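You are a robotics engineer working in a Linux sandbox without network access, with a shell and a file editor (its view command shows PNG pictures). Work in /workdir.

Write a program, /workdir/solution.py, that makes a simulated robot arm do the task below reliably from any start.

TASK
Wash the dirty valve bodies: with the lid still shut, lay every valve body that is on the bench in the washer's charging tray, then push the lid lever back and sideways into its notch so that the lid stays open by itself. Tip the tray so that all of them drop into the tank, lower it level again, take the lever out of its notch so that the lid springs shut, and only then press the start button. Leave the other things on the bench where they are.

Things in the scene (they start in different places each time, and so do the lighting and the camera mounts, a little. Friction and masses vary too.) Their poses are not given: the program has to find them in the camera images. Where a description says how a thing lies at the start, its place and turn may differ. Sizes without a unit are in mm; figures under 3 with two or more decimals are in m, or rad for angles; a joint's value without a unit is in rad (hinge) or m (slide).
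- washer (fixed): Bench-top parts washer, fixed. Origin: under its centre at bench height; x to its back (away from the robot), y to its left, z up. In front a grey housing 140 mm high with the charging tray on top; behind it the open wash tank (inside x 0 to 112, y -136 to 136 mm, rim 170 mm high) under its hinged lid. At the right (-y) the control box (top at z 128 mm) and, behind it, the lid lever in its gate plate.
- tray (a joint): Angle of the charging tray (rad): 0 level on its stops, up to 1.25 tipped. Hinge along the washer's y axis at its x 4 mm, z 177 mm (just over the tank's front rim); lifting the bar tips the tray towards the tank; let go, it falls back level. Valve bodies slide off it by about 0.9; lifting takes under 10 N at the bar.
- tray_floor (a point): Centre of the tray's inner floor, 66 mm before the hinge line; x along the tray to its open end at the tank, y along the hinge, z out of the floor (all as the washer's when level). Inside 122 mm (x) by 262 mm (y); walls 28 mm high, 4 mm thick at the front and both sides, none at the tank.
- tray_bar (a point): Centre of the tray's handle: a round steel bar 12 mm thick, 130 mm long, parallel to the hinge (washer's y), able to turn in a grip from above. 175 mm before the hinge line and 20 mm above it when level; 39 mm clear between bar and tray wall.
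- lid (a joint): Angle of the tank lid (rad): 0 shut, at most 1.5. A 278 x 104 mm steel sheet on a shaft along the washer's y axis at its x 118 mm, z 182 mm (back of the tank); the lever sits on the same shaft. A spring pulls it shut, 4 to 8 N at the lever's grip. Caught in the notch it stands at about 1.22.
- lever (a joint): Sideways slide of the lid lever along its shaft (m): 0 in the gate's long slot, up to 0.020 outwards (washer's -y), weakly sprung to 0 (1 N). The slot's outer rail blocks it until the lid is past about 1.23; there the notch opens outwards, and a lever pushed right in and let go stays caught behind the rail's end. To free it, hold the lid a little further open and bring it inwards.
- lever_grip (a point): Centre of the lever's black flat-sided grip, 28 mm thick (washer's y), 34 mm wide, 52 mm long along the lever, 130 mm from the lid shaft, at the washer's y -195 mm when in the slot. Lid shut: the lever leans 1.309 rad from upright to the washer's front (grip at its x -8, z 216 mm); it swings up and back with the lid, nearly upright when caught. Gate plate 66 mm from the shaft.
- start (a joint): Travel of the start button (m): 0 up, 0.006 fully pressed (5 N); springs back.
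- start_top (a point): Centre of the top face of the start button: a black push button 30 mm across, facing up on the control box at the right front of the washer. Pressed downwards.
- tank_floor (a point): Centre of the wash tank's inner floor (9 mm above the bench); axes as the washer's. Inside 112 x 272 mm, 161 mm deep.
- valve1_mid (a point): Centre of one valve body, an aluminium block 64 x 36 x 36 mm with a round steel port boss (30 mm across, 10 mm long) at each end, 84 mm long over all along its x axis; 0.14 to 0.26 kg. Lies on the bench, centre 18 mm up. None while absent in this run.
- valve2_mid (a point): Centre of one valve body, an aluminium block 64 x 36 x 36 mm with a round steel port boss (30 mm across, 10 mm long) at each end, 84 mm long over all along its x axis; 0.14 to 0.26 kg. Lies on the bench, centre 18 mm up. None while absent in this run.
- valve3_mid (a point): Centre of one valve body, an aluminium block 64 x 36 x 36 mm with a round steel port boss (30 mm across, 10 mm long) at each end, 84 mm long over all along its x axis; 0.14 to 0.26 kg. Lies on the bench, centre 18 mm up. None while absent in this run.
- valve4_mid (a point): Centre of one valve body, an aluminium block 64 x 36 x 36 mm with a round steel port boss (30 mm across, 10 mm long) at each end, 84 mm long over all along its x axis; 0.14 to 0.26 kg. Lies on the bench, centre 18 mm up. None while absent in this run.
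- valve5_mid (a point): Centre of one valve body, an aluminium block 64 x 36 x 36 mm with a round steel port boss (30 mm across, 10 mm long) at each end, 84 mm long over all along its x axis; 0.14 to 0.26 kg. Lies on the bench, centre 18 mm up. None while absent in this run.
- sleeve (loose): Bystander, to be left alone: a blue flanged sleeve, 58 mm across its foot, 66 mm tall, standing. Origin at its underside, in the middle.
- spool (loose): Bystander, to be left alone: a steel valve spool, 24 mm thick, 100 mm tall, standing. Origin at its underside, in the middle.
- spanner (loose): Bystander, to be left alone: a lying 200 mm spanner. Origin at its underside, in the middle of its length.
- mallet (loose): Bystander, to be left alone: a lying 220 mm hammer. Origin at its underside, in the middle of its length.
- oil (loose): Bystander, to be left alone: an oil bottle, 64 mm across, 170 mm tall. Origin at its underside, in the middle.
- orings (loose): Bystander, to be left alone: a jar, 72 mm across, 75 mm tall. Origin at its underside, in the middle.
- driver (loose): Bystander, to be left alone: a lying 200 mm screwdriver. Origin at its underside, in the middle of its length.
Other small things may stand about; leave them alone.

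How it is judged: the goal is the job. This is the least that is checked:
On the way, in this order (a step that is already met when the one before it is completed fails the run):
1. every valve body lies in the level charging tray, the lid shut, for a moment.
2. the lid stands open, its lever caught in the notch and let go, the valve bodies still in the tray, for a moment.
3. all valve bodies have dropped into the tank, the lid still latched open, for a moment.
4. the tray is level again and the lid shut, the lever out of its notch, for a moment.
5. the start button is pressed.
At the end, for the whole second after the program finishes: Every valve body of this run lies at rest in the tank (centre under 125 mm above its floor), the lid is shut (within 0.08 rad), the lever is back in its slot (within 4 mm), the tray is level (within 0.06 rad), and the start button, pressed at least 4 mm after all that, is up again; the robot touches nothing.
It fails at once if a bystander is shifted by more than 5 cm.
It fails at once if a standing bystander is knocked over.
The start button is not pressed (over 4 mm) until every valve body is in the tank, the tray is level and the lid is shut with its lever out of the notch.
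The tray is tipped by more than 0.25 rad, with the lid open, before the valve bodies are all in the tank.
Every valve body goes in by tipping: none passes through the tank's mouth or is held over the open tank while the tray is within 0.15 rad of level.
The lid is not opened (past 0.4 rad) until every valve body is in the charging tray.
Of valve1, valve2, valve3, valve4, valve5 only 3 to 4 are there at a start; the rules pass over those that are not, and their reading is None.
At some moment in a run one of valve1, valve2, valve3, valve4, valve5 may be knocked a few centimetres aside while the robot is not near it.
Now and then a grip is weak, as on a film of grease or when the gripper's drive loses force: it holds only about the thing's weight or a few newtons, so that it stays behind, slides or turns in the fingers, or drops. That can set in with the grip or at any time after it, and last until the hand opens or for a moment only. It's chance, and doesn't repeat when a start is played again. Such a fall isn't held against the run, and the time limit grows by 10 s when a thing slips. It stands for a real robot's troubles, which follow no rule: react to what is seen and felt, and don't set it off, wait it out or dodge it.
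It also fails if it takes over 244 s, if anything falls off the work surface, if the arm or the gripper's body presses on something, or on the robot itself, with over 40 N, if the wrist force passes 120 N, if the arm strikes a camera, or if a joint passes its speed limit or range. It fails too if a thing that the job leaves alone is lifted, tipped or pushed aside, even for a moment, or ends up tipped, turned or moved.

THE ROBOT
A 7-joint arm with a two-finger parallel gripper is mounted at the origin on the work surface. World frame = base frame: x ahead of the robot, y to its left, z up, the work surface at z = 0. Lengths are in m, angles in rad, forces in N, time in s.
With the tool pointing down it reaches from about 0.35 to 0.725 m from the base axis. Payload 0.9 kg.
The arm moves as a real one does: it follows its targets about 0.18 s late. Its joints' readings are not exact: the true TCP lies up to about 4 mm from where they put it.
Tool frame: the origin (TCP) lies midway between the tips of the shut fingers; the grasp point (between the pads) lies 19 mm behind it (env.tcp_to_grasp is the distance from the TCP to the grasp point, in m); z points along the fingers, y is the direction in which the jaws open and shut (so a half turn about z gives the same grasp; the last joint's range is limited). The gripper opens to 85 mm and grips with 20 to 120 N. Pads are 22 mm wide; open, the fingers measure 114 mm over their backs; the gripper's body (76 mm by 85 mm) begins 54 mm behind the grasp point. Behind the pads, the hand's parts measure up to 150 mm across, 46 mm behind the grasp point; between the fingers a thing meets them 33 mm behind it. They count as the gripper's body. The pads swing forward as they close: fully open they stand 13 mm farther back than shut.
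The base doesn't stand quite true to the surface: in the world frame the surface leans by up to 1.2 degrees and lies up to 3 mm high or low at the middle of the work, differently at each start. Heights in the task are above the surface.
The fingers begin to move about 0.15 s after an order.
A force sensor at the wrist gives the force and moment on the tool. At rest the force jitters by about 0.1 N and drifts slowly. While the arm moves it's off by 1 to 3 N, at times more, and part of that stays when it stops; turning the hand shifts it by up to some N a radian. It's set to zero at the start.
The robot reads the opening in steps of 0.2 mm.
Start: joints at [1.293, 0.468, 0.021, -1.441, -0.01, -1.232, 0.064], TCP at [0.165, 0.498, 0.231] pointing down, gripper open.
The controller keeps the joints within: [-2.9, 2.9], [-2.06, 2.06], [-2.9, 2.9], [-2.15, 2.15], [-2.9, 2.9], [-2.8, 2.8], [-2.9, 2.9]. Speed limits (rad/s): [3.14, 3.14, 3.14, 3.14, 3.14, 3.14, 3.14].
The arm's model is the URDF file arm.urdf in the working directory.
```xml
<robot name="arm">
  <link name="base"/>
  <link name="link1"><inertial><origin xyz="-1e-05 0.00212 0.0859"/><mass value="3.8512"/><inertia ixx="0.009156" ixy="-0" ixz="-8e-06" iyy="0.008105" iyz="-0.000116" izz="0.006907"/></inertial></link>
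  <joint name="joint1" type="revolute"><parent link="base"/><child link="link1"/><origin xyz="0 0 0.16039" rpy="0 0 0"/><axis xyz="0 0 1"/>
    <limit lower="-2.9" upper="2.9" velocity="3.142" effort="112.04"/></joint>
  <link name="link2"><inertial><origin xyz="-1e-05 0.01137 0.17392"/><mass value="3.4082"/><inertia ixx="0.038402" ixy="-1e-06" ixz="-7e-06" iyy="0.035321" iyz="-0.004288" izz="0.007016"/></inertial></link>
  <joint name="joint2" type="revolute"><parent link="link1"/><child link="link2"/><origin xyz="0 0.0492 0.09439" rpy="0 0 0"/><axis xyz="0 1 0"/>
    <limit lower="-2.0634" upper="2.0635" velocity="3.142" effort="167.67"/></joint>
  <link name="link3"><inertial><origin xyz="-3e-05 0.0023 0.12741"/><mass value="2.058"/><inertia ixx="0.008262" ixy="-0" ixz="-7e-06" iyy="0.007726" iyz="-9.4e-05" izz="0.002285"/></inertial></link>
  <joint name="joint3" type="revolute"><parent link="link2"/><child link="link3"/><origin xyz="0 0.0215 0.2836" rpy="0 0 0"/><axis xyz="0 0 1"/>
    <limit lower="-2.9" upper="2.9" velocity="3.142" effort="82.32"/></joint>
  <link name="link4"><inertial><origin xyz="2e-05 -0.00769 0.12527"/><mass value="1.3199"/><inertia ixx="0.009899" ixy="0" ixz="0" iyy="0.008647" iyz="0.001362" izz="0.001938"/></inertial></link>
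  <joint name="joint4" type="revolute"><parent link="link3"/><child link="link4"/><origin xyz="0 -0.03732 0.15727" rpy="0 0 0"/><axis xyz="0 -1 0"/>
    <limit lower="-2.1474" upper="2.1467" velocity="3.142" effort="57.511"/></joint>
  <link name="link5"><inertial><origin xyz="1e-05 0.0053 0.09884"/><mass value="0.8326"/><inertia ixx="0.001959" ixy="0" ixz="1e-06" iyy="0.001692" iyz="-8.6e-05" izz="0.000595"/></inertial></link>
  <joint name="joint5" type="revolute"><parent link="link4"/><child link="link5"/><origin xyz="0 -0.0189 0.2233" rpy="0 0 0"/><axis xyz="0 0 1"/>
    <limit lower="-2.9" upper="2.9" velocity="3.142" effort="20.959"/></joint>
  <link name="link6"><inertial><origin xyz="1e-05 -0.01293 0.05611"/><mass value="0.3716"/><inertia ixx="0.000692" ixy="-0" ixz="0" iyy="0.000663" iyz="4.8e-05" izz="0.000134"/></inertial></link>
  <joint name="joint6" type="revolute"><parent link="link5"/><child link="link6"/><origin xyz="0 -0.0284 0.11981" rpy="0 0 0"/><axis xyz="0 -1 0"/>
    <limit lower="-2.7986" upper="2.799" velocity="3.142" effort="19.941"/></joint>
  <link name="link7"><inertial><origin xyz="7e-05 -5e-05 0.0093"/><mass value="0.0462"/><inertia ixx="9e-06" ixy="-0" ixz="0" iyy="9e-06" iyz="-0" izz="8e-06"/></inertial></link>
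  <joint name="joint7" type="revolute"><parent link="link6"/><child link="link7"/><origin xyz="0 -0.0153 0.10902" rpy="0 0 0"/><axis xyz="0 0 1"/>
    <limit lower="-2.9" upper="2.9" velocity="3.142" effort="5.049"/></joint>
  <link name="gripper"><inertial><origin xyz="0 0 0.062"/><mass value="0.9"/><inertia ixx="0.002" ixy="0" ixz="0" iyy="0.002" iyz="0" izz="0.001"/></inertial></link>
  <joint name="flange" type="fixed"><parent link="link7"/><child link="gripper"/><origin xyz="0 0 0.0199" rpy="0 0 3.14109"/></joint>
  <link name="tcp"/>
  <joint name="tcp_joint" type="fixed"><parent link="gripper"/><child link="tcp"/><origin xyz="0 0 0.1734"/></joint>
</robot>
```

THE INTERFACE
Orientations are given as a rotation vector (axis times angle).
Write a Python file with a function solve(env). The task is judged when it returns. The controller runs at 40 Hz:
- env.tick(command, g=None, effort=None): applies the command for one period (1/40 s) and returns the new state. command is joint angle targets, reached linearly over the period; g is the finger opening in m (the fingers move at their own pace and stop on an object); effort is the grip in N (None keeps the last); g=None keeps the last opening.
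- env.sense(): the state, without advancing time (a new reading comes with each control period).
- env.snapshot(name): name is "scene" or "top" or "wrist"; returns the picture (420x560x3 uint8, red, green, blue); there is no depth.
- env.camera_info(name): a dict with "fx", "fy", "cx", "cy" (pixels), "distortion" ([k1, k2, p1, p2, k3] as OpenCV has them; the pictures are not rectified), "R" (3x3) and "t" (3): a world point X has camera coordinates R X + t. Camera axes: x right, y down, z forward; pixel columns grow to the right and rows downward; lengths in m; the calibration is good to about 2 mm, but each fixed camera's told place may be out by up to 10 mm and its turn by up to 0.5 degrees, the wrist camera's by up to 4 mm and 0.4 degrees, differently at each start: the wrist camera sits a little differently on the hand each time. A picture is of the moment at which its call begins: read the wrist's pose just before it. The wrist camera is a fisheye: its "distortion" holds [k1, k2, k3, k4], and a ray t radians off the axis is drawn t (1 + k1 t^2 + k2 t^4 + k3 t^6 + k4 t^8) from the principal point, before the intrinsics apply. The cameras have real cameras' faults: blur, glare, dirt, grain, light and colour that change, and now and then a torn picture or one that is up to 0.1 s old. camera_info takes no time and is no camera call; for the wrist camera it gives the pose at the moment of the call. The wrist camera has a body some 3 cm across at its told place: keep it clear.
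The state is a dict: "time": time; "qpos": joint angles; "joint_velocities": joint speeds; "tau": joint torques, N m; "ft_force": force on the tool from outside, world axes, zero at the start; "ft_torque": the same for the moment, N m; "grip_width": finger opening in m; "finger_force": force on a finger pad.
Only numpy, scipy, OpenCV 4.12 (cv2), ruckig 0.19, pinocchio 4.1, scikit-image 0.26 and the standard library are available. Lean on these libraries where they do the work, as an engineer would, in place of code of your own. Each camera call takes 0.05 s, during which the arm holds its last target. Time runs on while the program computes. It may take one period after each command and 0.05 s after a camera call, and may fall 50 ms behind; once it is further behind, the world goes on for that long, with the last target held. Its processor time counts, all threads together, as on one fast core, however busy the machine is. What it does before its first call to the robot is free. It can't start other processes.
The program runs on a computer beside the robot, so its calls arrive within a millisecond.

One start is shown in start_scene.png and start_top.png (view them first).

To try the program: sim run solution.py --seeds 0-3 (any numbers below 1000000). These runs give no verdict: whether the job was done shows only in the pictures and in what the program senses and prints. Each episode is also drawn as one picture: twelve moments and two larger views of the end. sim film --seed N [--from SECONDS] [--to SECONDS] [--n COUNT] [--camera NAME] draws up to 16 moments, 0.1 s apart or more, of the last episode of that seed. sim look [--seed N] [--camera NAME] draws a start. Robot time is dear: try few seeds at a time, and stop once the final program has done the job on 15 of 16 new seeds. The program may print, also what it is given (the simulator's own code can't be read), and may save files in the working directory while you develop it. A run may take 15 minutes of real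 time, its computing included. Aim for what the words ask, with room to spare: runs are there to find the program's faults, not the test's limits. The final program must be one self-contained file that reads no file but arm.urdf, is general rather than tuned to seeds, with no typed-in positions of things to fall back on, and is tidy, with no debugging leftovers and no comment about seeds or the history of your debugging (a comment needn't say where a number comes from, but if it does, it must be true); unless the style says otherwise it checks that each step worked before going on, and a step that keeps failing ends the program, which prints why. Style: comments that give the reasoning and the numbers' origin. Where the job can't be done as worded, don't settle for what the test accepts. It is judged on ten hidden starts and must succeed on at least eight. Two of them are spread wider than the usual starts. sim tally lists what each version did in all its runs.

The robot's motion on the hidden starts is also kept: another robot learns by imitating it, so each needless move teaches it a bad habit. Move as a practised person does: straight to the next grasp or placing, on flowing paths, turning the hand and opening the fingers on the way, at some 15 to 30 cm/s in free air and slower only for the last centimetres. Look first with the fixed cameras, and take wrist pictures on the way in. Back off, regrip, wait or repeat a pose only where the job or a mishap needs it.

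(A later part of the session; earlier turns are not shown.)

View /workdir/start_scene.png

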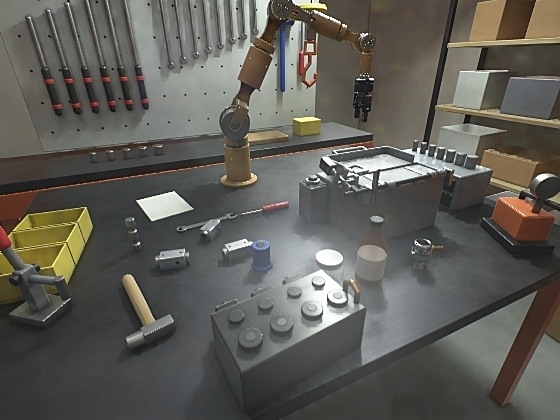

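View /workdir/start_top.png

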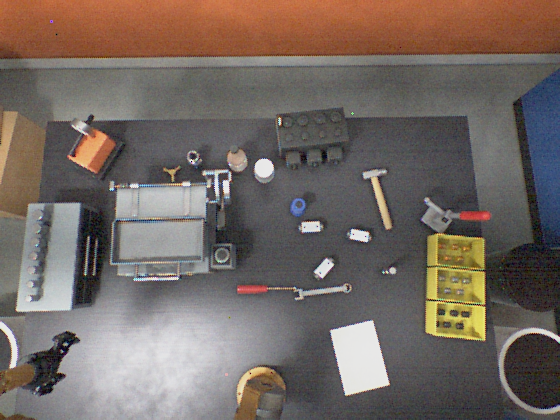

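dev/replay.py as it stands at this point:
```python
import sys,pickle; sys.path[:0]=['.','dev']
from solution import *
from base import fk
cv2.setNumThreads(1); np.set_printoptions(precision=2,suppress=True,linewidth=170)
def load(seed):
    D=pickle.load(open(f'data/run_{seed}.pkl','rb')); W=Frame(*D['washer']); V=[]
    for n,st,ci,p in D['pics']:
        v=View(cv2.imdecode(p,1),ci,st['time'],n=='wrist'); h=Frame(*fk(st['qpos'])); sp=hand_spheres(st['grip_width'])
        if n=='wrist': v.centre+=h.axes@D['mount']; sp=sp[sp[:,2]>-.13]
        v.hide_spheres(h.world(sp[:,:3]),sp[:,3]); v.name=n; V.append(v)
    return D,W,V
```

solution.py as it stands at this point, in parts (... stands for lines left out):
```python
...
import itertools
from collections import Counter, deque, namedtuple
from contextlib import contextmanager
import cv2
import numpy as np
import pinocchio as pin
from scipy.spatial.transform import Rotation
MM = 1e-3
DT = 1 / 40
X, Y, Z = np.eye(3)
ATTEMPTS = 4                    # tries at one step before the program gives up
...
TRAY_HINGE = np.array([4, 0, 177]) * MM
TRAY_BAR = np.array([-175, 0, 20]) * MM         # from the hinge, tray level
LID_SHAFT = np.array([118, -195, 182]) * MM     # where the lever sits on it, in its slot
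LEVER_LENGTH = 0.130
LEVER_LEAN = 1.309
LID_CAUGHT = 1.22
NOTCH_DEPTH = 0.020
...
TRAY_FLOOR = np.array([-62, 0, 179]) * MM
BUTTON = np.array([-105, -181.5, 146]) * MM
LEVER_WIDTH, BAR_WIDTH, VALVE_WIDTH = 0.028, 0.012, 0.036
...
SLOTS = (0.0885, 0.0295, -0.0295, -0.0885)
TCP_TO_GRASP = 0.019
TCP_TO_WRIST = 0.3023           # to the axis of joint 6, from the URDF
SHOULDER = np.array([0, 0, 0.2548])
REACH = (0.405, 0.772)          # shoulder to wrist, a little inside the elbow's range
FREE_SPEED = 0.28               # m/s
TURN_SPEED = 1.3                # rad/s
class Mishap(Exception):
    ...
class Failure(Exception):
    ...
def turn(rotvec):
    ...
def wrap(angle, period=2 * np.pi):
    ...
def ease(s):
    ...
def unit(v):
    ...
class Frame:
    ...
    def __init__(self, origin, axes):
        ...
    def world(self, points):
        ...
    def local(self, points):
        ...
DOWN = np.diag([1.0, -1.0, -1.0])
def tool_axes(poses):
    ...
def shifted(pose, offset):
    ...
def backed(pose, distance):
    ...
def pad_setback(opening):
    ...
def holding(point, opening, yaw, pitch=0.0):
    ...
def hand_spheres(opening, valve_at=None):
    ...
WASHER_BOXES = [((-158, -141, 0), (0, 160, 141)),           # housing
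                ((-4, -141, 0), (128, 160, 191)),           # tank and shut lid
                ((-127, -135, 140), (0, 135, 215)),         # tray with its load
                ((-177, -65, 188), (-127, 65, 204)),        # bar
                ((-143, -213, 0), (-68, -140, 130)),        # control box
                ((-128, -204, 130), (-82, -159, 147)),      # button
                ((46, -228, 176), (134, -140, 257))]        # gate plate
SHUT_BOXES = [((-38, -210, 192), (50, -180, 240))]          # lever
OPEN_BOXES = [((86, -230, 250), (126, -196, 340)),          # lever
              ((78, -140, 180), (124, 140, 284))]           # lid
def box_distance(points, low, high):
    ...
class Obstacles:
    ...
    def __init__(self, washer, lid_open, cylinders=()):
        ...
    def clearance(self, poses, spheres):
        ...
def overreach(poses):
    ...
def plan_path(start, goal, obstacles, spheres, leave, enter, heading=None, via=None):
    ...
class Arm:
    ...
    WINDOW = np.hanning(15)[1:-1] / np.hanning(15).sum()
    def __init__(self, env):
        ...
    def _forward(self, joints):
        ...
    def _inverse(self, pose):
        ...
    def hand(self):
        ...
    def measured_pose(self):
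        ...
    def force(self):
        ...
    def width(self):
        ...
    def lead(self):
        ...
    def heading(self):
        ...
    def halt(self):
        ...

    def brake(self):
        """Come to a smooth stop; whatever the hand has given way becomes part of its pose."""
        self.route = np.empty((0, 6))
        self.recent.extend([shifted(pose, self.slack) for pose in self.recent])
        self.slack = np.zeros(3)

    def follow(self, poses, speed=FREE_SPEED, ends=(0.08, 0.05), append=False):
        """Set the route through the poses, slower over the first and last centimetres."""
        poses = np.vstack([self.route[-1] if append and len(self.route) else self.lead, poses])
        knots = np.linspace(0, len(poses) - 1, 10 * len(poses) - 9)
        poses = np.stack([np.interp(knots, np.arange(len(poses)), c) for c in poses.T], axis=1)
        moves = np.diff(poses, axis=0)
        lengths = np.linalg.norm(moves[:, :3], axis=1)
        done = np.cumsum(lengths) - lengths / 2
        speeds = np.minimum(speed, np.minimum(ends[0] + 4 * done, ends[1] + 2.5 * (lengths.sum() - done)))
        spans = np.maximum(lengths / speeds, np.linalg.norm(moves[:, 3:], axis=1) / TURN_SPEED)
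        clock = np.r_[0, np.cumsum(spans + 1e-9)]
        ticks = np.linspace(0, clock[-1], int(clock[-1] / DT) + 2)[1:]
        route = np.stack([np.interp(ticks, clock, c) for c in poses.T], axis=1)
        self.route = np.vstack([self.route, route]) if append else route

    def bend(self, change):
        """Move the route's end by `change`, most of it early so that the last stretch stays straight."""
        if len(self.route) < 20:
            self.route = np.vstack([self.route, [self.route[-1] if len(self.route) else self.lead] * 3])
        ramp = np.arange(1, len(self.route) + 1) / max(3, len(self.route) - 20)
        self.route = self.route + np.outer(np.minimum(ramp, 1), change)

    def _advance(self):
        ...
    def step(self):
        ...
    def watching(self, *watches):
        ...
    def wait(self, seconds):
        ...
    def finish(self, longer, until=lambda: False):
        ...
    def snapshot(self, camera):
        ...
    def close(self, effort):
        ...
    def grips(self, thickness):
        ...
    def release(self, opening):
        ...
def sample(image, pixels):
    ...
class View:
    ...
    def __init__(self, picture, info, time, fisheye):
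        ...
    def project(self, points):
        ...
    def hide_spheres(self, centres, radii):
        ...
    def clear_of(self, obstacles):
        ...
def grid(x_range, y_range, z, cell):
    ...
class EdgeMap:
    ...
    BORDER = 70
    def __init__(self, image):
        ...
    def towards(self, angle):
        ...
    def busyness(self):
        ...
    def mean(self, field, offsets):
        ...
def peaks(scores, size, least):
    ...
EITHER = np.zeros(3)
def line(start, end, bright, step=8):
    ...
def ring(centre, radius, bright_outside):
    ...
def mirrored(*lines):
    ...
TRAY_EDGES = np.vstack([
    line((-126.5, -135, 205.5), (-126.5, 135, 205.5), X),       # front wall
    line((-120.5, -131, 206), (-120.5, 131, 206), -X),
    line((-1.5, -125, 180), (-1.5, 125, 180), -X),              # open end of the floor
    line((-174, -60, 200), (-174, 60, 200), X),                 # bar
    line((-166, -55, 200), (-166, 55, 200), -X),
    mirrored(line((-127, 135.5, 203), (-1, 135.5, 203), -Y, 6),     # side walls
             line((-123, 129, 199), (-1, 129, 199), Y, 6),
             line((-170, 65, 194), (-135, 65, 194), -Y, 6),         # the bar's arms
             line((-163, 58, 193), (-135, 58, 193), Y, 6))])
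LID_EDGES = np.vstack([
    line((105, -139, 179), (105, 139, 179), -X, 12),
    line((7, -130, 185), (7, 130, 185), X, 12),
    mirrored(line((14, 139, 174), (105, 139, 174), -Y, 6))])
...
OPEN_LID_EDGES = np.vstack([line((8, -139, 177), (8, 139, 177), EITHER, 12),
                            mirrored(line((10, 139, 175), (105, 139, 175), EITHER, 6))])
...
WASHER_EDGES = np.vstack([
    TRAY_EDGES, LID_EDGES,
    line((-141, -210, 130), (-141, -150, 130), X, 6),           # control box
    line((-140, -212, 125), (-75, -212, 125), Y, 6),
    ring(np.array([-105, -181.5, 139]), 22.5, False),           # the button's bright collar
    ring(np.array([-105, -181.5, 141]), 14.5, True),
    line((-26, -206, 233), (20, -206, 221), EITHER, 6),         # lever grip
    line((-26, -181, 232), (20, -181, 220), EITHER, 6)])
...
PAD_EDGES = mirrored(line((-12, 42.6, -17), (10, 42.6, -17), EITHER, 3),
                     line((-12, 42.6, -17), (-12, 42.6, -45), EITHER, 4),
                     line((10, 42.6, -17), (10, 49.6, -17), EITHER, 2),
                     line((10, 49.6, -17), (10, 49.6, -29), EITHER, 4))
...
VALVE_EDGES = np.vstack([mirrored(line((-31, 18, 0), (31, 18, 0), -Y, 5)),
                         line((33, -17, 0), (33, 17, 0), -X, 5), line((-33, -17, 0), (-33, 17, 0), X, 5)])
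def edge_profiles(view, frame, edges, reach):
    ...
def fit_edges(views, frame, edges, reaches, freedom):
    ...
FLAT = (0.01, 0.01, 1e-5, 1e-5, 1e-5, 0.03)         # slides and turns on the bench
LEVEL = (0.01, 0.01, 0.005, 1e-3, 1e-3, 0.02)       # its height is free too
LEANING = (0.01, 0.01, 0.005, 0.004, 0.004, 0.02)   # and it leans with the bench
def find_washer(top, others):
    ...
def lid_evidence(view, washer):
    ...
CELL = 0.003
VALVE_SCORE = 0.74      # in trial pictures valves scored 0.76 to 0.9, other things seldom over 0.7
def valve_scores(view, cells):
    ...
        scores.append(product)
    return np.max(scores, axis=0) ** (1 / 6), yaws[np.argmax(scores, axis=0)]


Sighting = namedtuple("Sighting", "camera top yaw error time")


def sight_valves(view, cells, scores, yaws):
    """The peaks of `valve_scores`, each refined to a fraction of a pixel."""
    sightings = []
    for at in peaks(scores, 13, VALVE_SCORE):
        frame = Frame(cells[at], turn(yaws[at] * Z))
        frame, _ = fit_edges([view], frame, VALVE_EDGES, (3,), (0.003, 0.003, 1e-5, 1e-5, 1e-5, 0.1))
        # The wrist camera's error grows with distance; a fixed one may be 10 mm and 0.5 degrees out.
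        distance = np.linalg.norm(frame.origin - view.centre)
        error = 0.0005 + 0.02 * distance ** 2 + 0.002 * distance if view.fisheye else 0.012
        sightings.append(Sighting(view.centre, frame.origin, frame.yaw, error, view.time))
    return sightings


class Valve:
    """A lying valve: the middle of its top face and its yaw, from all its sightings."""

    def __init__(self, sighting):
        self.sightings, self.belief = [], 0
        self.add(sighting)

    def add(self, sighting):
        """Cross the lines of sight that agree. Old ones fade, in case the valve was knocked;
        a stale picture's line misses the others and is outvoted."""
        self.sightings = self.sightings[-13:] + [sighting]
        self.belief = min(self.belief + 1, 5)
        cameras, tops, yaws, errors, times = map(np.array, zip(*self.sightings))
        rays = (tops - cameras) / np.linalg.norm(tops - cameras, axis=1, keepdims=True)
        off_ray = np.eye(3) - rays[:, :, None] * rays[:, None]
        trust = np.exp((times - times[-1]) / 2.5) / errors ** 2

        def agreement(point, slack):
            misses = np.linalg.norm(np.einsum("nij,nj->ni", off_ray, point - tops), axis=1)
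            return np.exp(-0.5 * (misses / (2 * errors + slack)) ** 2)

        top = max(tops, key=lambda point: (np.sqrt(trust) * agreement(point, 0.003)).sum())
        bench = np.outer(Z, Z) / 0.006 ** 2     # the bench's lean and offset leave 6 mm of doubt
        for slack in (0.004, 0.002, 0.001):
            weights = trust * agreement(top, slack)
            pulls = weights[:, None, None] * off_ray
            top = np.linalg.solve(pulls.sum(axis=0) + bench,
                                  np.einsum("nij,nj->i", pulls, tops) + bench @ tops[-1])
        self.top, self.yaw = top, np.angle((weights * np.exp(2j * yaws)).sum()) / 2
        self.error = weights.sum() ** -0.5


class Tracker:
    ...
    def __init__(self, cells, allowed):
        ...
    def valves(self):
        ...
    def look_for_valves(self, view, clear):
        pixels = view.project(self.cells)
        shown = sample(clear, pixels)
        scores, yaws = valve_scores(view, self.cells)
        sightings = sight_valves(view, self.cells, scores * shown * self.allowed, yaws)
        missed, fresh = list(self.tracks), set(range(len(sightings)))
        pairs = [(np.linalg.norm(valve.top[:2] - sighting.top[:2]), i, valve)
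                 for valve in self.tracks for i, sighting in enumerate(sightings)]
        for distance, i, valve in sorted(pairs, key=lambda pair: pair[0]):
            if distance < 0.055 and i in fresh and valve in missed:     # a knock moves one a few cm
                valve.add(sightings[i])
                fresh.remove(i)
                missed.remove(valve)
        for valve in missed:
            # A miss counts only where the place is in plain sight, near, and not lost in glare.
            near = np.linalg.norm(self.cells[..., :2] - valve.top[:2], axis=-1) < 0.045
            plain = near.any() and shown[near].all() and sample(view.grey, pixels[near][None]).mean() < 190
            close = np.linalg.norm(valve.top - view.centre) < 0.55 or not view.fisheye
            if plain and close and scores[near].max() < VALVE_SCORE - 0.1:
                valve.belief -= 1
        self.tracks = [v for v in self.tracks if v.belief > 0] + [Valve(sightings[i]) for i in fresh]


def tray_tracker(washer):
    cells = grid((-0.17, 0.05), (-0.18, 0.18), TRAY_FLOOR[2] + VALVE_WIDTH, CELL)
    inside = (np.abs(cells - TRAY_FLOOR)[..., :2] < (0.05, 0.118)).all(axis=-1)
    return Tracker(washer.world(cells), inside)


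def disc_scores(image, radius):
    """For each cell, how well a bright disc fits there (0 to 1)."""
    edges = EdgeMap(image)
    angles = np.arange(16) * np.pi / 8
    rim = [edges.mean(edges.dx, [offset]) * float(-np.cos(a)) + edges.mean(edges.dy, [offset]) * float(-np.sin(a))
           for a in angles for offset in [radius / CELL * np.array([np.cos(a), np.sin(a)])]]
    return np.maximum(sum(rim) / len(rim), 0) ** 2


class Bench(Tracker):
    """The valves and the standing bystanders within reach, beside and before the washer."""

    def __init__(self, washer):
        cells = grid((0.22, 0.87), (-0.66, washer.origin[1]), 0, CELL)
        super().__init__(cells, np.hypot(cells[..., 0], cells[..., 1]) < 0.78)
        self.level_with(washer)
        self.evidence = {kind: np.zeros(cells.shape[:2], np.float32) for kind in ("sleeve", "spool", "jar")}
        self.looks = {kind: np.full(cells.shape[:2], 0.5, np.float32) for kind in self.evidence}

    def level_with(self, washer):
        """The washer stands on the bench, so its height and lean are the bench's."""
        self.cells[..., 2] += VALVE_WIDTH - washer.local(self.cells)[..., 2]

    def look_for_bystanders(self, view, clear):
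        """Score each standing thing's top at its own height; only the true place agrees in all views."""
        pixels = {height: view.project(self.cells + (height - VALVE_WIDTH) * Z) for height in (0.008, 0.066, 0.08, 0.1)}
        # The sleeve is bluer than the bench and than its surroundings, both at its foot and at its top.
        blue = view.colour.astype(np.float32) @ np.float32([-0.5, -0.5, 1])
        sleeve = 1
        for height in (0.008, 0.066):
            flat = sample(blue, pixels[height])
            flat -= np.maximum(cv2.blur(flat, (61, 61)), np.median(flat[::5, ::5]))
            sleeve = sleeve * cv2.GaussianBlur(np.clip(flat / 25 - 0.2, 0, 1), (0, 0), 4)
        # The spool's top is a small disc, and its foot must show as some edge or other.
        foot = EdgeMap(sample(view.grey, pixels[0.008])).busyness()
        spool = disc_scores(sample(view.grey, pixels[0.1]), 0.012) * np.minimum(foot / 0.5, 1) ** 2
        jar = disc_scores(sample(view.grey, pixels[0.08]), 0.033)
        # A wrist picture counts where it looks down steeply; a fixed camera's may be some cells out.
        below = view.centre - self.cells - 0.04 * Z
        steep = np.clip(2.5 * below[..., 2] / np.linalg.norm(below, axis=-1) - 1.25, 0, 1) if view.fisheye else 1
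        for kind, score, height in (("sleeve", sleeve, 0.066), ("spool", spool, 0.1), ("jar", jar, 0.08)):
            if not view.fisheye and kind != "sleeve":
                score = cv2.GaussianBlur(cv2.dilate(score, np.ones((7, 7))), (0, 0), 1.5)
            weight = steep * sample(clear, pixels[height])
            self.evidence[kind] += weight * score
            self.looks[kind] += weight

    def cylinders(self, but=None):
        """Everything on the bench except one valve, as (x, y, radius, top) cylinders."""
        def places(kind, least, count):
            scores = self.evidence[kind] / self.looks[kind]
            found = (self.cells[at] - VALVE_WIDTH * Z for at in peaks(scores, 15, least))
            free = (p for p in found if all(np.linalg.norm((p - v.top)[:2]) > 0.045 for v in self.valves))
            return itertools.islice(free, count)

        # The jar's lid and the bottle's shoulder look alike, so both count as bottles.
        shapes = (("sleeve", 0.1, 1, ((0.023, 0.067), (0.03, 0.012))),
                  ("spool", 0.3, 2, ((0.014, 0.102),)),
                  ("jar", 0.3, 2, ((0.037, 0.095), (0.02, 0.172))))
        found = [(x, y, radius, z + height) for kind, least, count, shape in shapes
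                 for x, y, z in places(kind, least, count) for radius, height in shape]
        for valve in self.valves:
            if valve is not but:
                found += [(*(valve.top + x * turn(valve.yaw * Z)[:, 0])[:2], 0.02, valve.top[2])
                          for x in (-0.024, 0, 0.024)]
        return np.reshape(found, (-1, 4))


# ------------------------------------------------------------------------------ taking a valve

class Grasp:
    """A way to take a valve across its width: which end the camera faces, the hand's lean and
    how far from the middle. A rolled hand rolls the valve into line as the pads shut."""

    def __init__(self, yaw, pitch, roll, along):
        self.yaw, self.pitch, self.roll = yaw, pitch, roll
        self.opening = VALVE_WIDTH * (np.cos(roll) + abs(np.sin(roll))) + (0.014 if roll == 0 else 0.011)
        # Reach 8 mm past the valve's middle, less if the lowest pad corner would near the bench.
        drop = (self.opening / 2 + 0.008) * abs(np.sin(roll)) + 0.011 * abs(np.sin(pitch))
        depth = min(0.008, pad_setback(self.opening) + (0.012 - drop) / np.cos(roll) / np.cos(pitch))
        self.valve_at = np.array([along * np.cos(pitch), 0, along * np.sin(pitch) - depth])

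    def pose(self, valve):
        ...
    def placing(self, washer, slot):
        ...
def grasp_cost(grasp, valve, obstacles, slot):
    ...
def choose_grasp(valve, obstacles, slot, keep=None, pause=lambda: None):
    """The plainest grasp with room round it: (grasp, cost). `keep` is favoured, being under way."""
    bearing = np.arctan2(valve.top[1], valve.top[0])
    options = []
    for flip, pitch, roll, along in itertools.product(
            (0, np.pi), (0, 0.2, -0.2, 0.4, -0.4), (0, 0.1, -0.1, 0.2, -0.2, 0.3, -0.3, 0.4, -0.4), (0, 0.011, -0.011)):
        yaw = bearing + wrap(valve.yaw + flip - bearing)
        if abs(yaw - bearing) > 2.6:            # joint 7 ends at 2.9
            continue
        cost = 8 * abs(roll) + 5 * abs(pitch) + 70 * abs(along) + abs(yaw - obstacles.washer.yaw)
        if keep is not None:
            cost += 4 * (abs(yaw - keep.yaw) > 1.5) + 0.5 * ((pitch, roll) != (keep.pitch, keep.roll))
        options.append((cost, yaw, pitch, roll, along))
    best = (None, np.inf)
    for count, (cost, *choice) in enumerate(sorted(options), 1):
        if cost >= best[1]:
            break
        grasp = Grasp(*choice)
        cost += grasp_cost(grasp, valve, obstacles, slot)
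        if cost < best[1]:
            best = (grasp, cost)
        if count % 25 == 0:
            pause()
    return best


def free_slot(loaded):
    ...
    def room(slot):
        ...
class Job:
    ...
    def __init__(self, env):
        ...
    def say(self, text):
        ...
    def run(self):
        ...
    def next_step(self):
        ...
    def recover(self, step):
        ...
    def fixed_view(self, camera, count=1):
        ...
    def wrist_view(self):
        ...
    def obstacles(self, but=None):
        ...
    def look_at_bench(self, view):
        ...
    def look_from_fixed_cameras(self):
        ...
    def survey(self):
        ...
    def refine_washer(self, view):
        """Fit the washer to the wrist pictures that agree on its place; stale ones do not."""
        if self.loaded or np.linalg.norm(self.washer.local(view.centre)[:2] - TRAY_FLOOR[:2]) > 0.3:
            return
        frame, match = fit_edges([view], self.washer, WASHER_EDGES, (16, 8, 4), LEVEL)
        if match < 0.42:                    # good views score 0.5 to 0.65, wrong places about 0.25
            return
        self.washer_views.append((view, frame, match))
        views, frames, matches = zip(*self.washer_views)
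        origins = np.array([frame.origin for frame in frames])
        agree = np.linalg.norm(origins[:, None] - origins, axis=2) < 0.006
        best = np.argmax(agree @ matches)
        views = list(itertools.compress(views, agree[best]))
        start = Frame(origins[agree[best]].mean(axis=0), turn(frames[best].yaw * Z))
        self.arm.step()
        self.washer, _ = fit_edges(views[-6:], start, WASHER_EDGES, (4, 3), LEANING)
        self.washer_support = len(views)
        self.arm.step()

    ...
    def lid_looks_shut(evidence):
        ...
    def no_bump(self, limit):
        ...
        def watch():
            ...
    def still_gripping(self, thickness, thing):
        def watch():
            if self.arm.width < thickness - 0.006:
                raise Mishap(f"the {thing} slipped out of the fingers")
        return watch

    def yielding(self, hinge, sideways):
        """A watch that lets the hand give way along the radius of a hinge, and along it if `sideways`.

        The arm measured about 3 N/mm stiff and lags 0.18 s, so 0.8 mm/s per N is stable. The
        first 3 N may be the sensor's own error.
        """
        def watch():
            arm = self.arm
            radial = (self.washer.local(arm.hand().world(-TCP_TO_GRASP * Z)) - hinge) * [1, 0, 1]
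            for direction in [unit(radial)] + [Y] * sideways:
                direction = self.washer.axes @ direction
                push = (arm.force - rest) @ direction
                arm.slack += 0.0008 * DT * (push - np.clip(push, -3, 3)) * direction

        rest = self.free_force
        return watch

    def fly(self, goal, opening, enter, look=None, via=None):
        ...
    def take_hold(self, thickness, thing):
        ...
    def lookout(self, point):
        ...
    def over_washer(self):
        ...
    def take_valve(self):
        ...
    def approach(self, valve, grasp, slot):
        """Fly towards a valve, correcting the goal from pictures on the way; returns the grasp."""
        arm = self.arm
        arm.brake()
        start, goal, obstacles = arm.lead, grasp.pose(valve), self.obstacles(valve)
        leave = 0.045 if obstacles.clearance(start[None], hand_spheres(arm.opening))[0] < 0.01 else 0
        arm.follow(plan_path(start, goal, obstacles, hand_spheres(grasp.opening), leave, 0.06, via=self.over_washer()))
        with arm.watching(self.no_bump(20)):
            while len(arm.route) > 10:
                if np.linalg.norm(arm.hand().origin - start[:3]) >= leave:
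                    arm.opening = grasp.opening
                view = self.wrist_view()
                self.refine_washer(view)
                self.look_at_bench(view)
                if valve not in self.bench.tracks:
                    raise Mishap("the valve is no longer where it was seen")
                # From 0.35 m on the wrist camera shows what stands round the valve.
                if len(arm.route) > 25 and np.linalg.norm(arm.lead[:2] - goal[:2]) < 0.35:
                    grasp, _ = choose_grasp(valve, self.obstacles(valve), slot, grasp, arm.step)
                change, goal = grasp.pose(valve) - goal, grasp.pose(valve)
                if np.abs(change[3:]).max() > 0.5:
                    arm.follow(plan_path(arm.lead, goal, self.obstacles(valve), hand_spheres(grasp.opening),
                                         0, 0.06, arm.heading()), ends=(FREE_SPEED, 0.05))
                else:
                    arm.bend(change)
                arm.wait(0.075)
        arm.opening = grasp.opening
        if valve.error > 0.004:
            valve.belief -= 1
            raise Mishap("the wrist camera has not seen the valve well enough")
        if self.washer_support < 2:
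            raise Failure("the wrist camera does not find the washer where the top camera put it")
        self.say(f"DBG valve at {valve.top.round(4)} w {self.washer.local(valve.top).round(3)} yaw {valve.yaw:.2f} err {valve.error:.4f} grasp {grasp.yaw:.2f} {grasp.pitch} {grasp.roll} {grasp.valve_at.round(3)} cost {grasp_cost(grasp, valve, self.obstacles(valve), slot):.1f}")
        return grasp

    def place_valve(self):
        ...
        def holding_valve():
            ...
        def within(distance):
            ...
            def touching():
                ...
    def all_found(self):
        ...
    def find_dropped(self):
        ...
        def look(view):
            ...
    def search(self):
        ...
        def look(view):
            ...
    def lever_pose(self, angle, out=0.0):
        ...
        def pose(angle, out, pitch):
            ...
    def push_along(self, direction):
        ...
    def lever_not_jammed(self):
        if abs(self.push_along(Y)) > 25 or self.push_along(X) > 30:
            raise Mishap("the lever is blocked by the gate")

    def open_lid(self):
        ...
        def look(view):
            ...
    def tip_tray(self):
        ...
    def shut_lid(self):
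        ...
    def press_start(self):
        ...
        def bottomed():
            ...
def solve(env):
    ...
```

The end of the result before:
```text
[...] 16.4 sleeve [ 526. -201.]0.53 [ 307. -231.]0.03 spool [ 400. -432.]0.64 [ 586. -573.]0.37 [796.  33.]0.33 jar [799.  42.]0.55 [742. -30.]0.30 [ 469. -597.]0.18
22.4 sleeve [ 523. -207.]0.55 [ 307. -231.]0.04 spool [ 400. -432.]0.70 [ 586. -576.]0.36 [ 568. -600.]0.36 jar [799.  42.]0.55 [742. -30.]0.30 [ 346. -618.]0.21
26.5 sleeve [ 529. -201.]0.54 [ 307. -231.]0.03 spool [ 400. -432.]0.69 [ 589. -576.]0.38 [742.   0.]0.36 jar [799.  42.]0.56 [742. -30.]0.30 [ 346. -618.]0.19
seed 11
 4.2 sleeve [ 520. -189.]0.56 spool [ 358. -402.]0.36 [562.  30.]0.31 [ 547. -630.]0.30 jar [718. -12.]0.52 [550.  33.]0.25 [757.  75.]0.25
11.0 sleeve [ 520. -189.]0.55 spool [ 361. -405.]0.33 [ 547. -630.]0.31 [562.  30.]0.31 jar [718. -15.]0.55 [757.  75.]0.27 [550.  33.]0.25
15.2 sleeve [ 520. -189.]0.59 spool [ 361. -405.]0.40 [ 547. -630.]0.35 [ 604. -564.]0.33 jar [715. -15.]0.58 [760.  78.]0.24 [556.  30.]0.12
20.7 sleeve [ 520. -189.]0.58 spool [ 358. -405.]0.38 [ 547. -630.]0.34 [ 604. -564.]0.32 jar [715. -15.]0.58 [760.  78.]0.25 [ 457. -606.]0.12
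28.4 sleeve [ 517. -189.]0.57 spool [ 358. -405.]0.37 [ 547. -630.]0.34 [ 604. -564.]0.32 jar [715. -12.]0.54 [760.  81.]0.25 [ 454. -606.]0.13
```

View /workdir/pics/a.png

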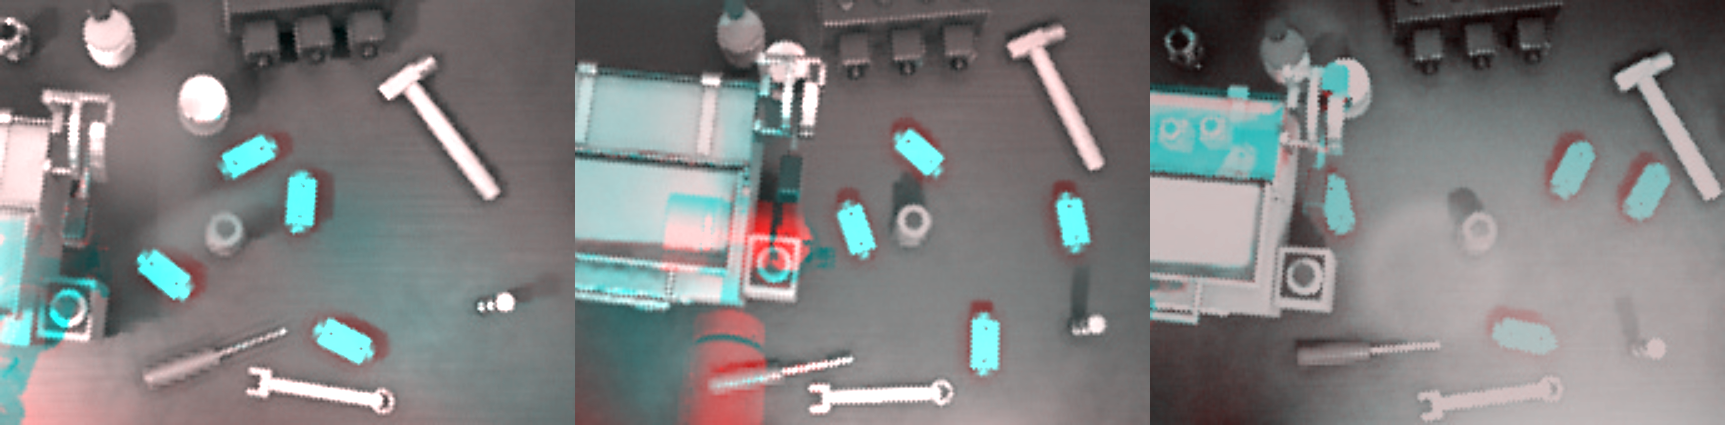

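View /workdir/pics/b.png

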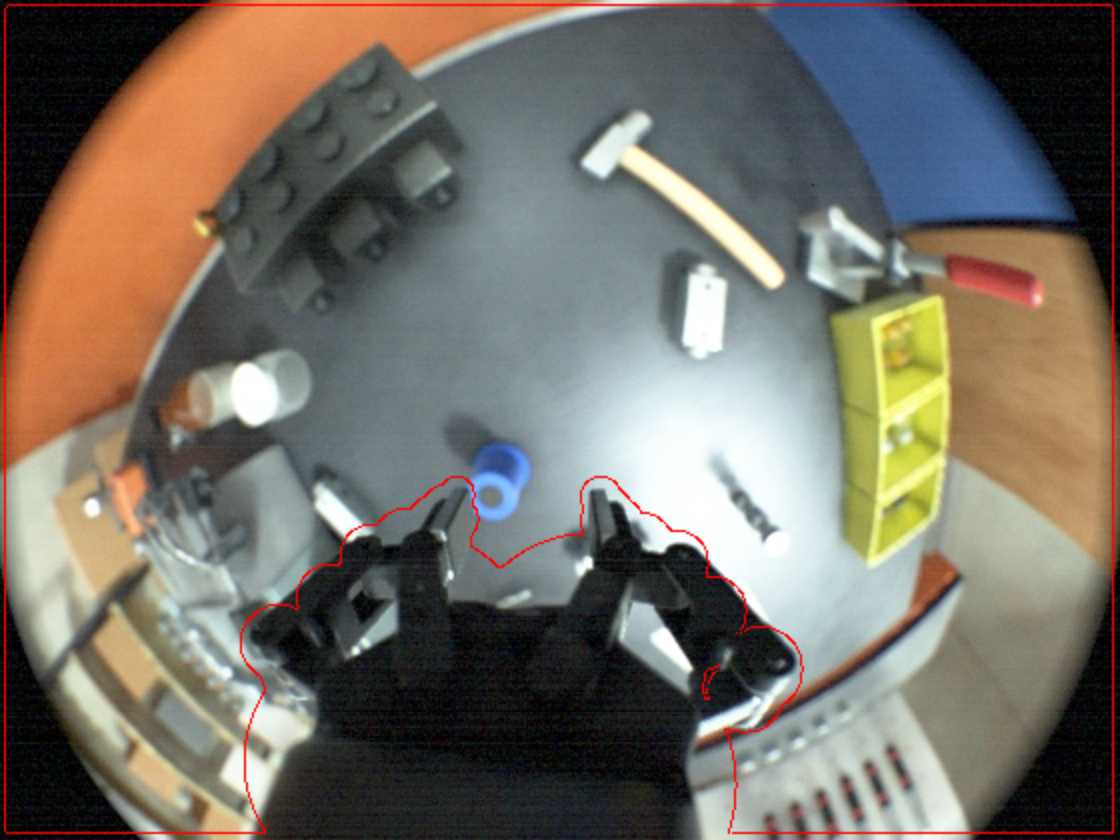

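```bash
cd /workdir; cp dev/ed.py dev/e.py; cat >> dev/e.py <<'PY'
rep('''(0, 0), 4)
        # The spool''','''(0, 0), 4)
        sleeve *= 0.3 + disc_scores(sample(view.colour[..., 2].astype(np.float32), pixels[0.066]), 0.021)
        # The spool''')
rep("at its foot and at its top.","at its foot and at its top;\n        # the top's rim then fixes its place.")
rep('("sleeve", 0.1, 1,','("sleeve", 0.05, 1,')
rep('("spool", 0.3, 2,','("spool", 0.33, 4,')
rep('("jar", 0.3, 2,','("jar", 0.3, 3,')
between("def sight_valves(","class Valve:",'''def sight_valve(view, top, yaw, reaches):
    """Fit a valve's top face to a picture, starting from a guess: (Sighting, match)."""
    frame, match = fit_edges([view], Frame(top, turn(yaw * Z)), VALVE_EDGES, reaches,
                             (0.005, 0.005, 1e-5, 1e-5, 1e-5, 0.1))
    # The wrist camera's error grows with distance; a fixed one may be 10 mm and 0.5 degrees out.
    distance = np.linalg.norm(frame.origin - view.centre)
    error = 0.0005 + 0.002 * distance + 0.02 * distance ** 2 if view.fisheye else 0.012
    return Sighting(view.centre, frame.origin, frame.yaw, error, view.time), match


''')
rep('''        sightings = sight_valves(view, self.cells, scores * shown * self.allowed, yaws)
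''','''        sightings = [sight_valve(view, self.cells[at], yaws[at], (3,))[0]
                     for at in peaks(scores * shown * self.allowed, 13, VALVE_SCORE)]
''')
between("            # A miss counts only where","        self.tracks = [v for",'''            near = np.linalg.norm(self.cells[..., :2] - valve.top[:2], axis=-1) < 0.045
            if not near.any():
                continue
            distance = np.linalg.norm(valve.top - view.centre)
            # Close up, glare or a finger may hide half the outline; the rest still shows where it lies.
            if distance < 0.3 and valve.belief >= 2:
                level = self.cells[near][:, 2].mean()
                sighting, match = sight_valve(view, np.r_[valve.top[:2], level], valve.yaw, (8, 4))
                if DBG: print("DBG local", round(view.time,1), round(distance,2), round(match,2), (valve.top*1e3).round(1), ((sighting.top-valve.top)*1e3).round(1), round(float(scores[near].max()),2))
                if match > 0.36:
                    valve.add(sighting)
                    continue
            # A miss counts only where the place is in plain sight, near, and not lost in glare.
            plain = shown[near].all() and sample(view.grey, pixels[near][None]).mean() < 190
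            if plain and (distance < 0.55 or not view.fisheye) and scores[near].max() < VALVE_SCORE - 0.1:
                valve.belief -= 1
''')
rep("MM = 1e-3\n","DBG = False\nMM = 1e-3\n")
rep("np.outer(Z, Z) / 0.006 ** 2     # the bench's lean and offset leave 6 mm of doubt","np.outer(Z, Z) / 0.003 ** 2     # sightings lie on the surface, known to about 3 mm")
rep("        self.washer_support = len(views)\n","        self.washer_support = len(views)\n        self.bench.level_with(self.washer)\n")
rep('''        speeds = np.minimum(speed, np.minimum(ends[0] + 4 * done, ends[1] + 2.5 * (lengths.sum() - done)))
''','''        left = lengths.sum() - done
        # Fingers that land on something at 0.12 m/s were measured to strike with 100 N, so they
        # do the last `creep` metres at little more than half that.
        slowing = ends[1] + (np.maximum(0.6 * left, 4 * left - 3.4 * creep) if creep else 2.5 * left)
        speeds = np.minimum(speed, np.minimum(ends[0] + 4 * done, slowing))
''')
rep("ends=(0.08, 0.05), append=False","ends=(0.08, 0.05), creep=0.0, append=False")
rep("via=self.over_washer()))\n","via=self.over_washer()),\n                   creep=0.032)\n")
rep("ends=(FREE_SPEED, 0.05))","ends=(FREE_SPEED, 0.05), creep=0.032)")
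rep("while len(arm.route) > 10:","while len(arm.route) > 12:")
rep("if len(arm.route) > 25 and","if len(arm.route) > 32 and")
rep("len(self.route) - 20)","len(self.route) - 16)")
rep("if len(self.route) < 20:","if len(self.route) < 3:")
rep("0.0008 * DT","0.0003 * DT")
rep("The arm measured about 3 N/mm stiff and lags 0.18 s, so 0.8 mm/s per N is stable. The\n        first 3 N","The arm measured 3 to 8 N/mm stiff and lags 0.18 s, so 0.3 mm/s per N is stable. The\n        first 3 N")
rep('''        if abs(self.push_along(Y)) > 25 or self.push_along(X) > 30:''','''        """Swinging the lever took up to about 20 N, spring and twisting pads together."""
        radial = self.washer.local(self.arm.hand().world(-TCP_TO_GRASP * Z)) - LID_SHAFT
        if abs(self.push_along(Y)) > 25 or abs(self.push_along(unit(np.cross(Y, radial)))) > 35:''')
between("    def __init__(self, yaw, pitch, roll, along):","        self.valve_at = ",'''    def __init__(self, yaw, pitch, roll, along, tight):
        self.yaw, self.pitch, self.roll, self.tight = yaw, pitch, roll, tight
        self.opening = VALVE_WIDTH * (np.cos(roll) + abs(np.sin(roll))) + (0.011 if tight or roll else 0.016)
        # Reach 8 mm past the valve's middle, less if the lowest pad corner would near the bench.
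        drop = (self.opening / 2 + 0.008) * abs(np.sin(roll)) + 0.011 * abs(np.sin(pitch))
        depth = min(0.003 if tight else 0.008,
                    pad_setback(self.opening) + (0.012 - drop) / np.cos(roll) / np.cos(pitch))
''')
rep('''how far from the middle. A rolled hand rolls the valve into line as the pads shut."""''','''how far from the middle. A rolled hand rolls the valve into line as the pads shut. A tight
    grasp opens less and stays higher, which keeps the knuckles above the sleeve."""''')
between("    for flip, pitch, roll, along in itertools","        yaw = bearing",'''    pitches, rolls = np.arange(-2, 3) * 0.2, np.arange(-4, 5) * 0.1
    for flip, pitch, roll, along, tight in itertools.product((0, np.pi), pitches, rolls, (0, 0.011, -0.011), (0, 1)):
''')
rep("70 * abs(along) + abs","100 * abs(along) + 0.5 * tight + abs")
rep("((pitch, roll) != (keep.pitch, keep.roll))","((pitch, roll, tight) != (keep.pitch, keep.roll, keep.tight))")
rep("options.append((cost, yaw, pitch, roll, along))","options.append((cost, yaw, pitch, roll, along, tight))")
rep("{grasp.pitch} {grasp.roll} ","{grasp.pitch:.1f} {grasp.roll:.1f} {grasp.tight} ")
open('solution.py','w').write(s)
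PY
python dev/e.py; cat > dev/t11.py <<'E'
from replay import *
import solution; solution.DBG=True
np.set_printoptions(precision=1)
D,W,V=load(sys.argv[1]); B=Bench(W); O=Obstacles(W,False); last=0
for v in [V[2]]+V[7:]:
    if v.time>float(sys.argv[2]): break
    c=v.clear_of(O); B.look_for_valves(v,c); B.look_for_bystanders(v,c)
    if v.time>last+3: last=v.time; print(round(v.time,1),'sleeve',B.cylinders()[0][:2]*1e3,[((x.top*1e3).round().tolist(),x.belief) for x in B.tracks])
E
python dev/t11.py 4 21; python dev/t11.py 0 30;python dev/t10.py 11 | cut -c1-50 | grep -v "^ 1.0"
```

```text
3.0 sleeve [ 529. -204.] [([522.0, -127.0, 42.0], 3), ([365.0, -301.0, 47.0], 1), ([629.0, -215.0, 40.0], 3), ([543.0, -426.0, 44.0], 4), ([654.0, -421.0, 41.0], 1)]
DBG local 4.3 0.24 0.07 [ 521.6 -128.1   41.9] [0.1 3.7 0.4] 0.69
DBG local 4.5 0.21 0.35 [ 521.6 -128.1   41.9] [ 2.9 -1.2  0.4] 0.55
DBG local 4.7 0.18 0.45 [ 521.6 -128.1   41.9] [ 3.2 -1.4  0.4] 0.61
8.0 sleeve [ 532. -204.] [([523.0, -129.0, 41.0], 4), ([365.0, -301.0, 47.0], 2), ([635.0, -216.0, 40.0], 5), ([540.0, -420.0, 43.0], 5), ([762.0, -2.0, 36.0], 1)]
11.0 sleeve [ 532. -204.] [([523.0, -129.0, 41.0], 3), ([371.0, -298.0, 47.0], 5), ([635.0, -216.0, 40.0], 5), ([539.0, -421.0, 43.0], 5), ([762.0, -2.0, 36.0], 1)]
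DBG local 12.6 0.23 0.6 [ 369.6 -304.7   46.6] [-0.2  1.1  0.6] 0.71
DBG local 12.8 0.19 0.49 [ 369.6 -304.    47. ] [-0.  -0.5  0.2] 0.56
DBG local 14.2 0.21 0.56 [ 369.4 -304.2   46.8] [ 1.4 -1.9  0.4] 0.71
14.2 sleeve [ 532. -204.] [([370.0, -305.0, 47.0], 5), ([631.0, -215.0, 40.0], 5), ([538.0, -424.0, 44.0], 5)]
DBG local 14.4 0.21 0.57 [ 369.8 -304.9   46.7] [ 0.5 -0.9  0.5] 0.72
DBG local 14.7 0.21 0.58 [ 369.9 -305.2   46.7] [ 0.8 -1.   0.5] 0.71
DBG local 14.8 0.19 0.39 [ 370.1 -305.4   46.7] [ 0.7 -1.1  0.5] 0.48
DBG local 16.4 0.21 0.58 [ 370.2 -305.7   46.6] [ 1.4 -1.9  0.6] 0.67
DBG local 16.6 0.21 0.43 [ 370.6 -306.2   46.9] [ 1.1 -1.1  0.3] 0.53
DBG local 16.8 0.21 0.56 [ 370.9 -306.5   47. ] [ 0.7 -1.   0.2] 0.69
DBG local 17.0 0.19 0.5 [ 371.  -306.7   47. ] [ 0.8 -1.1  0.2] 0.62
DBG local 18.5 0.21 0.57 [ 371.2 -307.    47. ] [ 1.1 -1.5  0.2] 0.68
18.5 sleeve [ 529. -207.] [([372.0, -307.0, 47.0], 5), ([630.0, -215.0, 40.0], 5), ([538.0, -424.0, 44.0], 5), ([632.0, -438.0, 42.0], 1)]
DBG local 18.7 0.21 0.58 [ 371.5 -307.4   47.2] [ 0.7 -1.1 -0.1] 0.7
DBG local 18.9 0.21 0.59 [ 371.7 -307.6   47.3] [ 0.4 -0.8 -0.1] 0.67
DBG local 19.1 0.19 0.51 [ 371.8 -307.8   47.2] [ 0.6 -0.9 -0. ] 0.55
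3.1 sleeve [502. -69.] [([614.0, -98.0, 41.0], 3), ([369.0, -231.0, 43.0], 2), ([552.0, -172.0, 41.0], 5), ([452.0, 8.0, 44.0], 4)]
DBG local 4.6 0.22 0.44 [ 615.1 -102.6   39.8] [ 0.7 -1.8  1.3] 0.72
DBG local 4.8 0.19 0.33 [ 615.4 -102.9   39.3] [ 1.6 -2.4  1.8] 0.45
8.4 sleeve [508. -69.] [([616.0, -103.0, 41.0], 5), ([370.0, -228.0, 43.0], 5), ([553.0, -175.0, 39.0], 4), ([455.0, 10.0, 44.0], 5)]
11.6 sleeve [508. -69.] [([616.0, -103.0, 41.0], 5), ([379.0, -230.0, 43.0], 5), ([553.0, -175.0, 39.0], 3), ([470.0, -0.0, 44.0], 5)]
16.1 sleeve [508. -69.] [([615.0, -100.0, 41.0], 5), ([371.0, -228.0, 43.0], 5), ([454.0, 10.0, 44.0], 4)]
19.3 sleeve [508. -69.] [([614.0, -98.0, 41.0], 5), ([369.0, -223.0, 43.0], 5), ([454.0, 10.0, 44.0], 4)]
24.0 sleeve [508. -69.] [([613.0, -104.0, 39.0], 5), ([364.0, -230.0, 42.0], 4)]
27.1 sleeve [508. -69.] [([615.0, -102.0, 40.0], 5), ([364.0, -230.0, 42.0], 2)]
fly 0
10.0 sleeve [502. -69.]0.18 spool [ 418. -420.]0.5
fly 1
10.0 sleeve [ 646. -303.]0.36 spool [ 364. -393.]0
fly 2
10.0 sleeve [ 577. -159.]0.35 spool [ 406. -387.]0
fly 3
10.0 sleeve [ 538. -165.]0.31 spool [ 364. -405.]0
fly 4
10.0 sleeve [ 532. -204.]0.39 spool [ 400. -432.]0
fly 5
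10.0 sleeve [ 439. -129.]0.36 spool [ 409. -396.]0
fly 6
10.0 sleeve [ 526. -210.]0.35 spool [ 370. -366.]0
fly 7
10.0 sleeve [ 502. -252.]0.37 spool [ 400. -411.]0
fly 8
10.0 sleeve [ 505. -237.]0.35 spool [ 400. -390.]0
fly 9
10.0 sleeve [ 433. -105.]0.35 spool [ 373. -420.]0
fly 10
10.0 sleeve [ 529. -249.]0.45 spool [ 400. -393.]0
fly 11
10.0 sleeve [ 511. -186.]0.40 spool [ 358. -402.]0
0.02911210060119629
seed 11
 4.2 sleeve [ 514. -186.]0.46 spool [ 358. -402.]0
11.0 sleeve [ 514. -189.]0.43 spool [ 361. -405.]0
15.2 sleeve [ 514. -189.]0.48 spool [ 361. -405.]0
20.7 sleeve [ 514. -189.]0.47 spool [ 358. -405.]0
28.4 sleeve [ 514. -189.]0.43 spool [ 358. -405.]0
```

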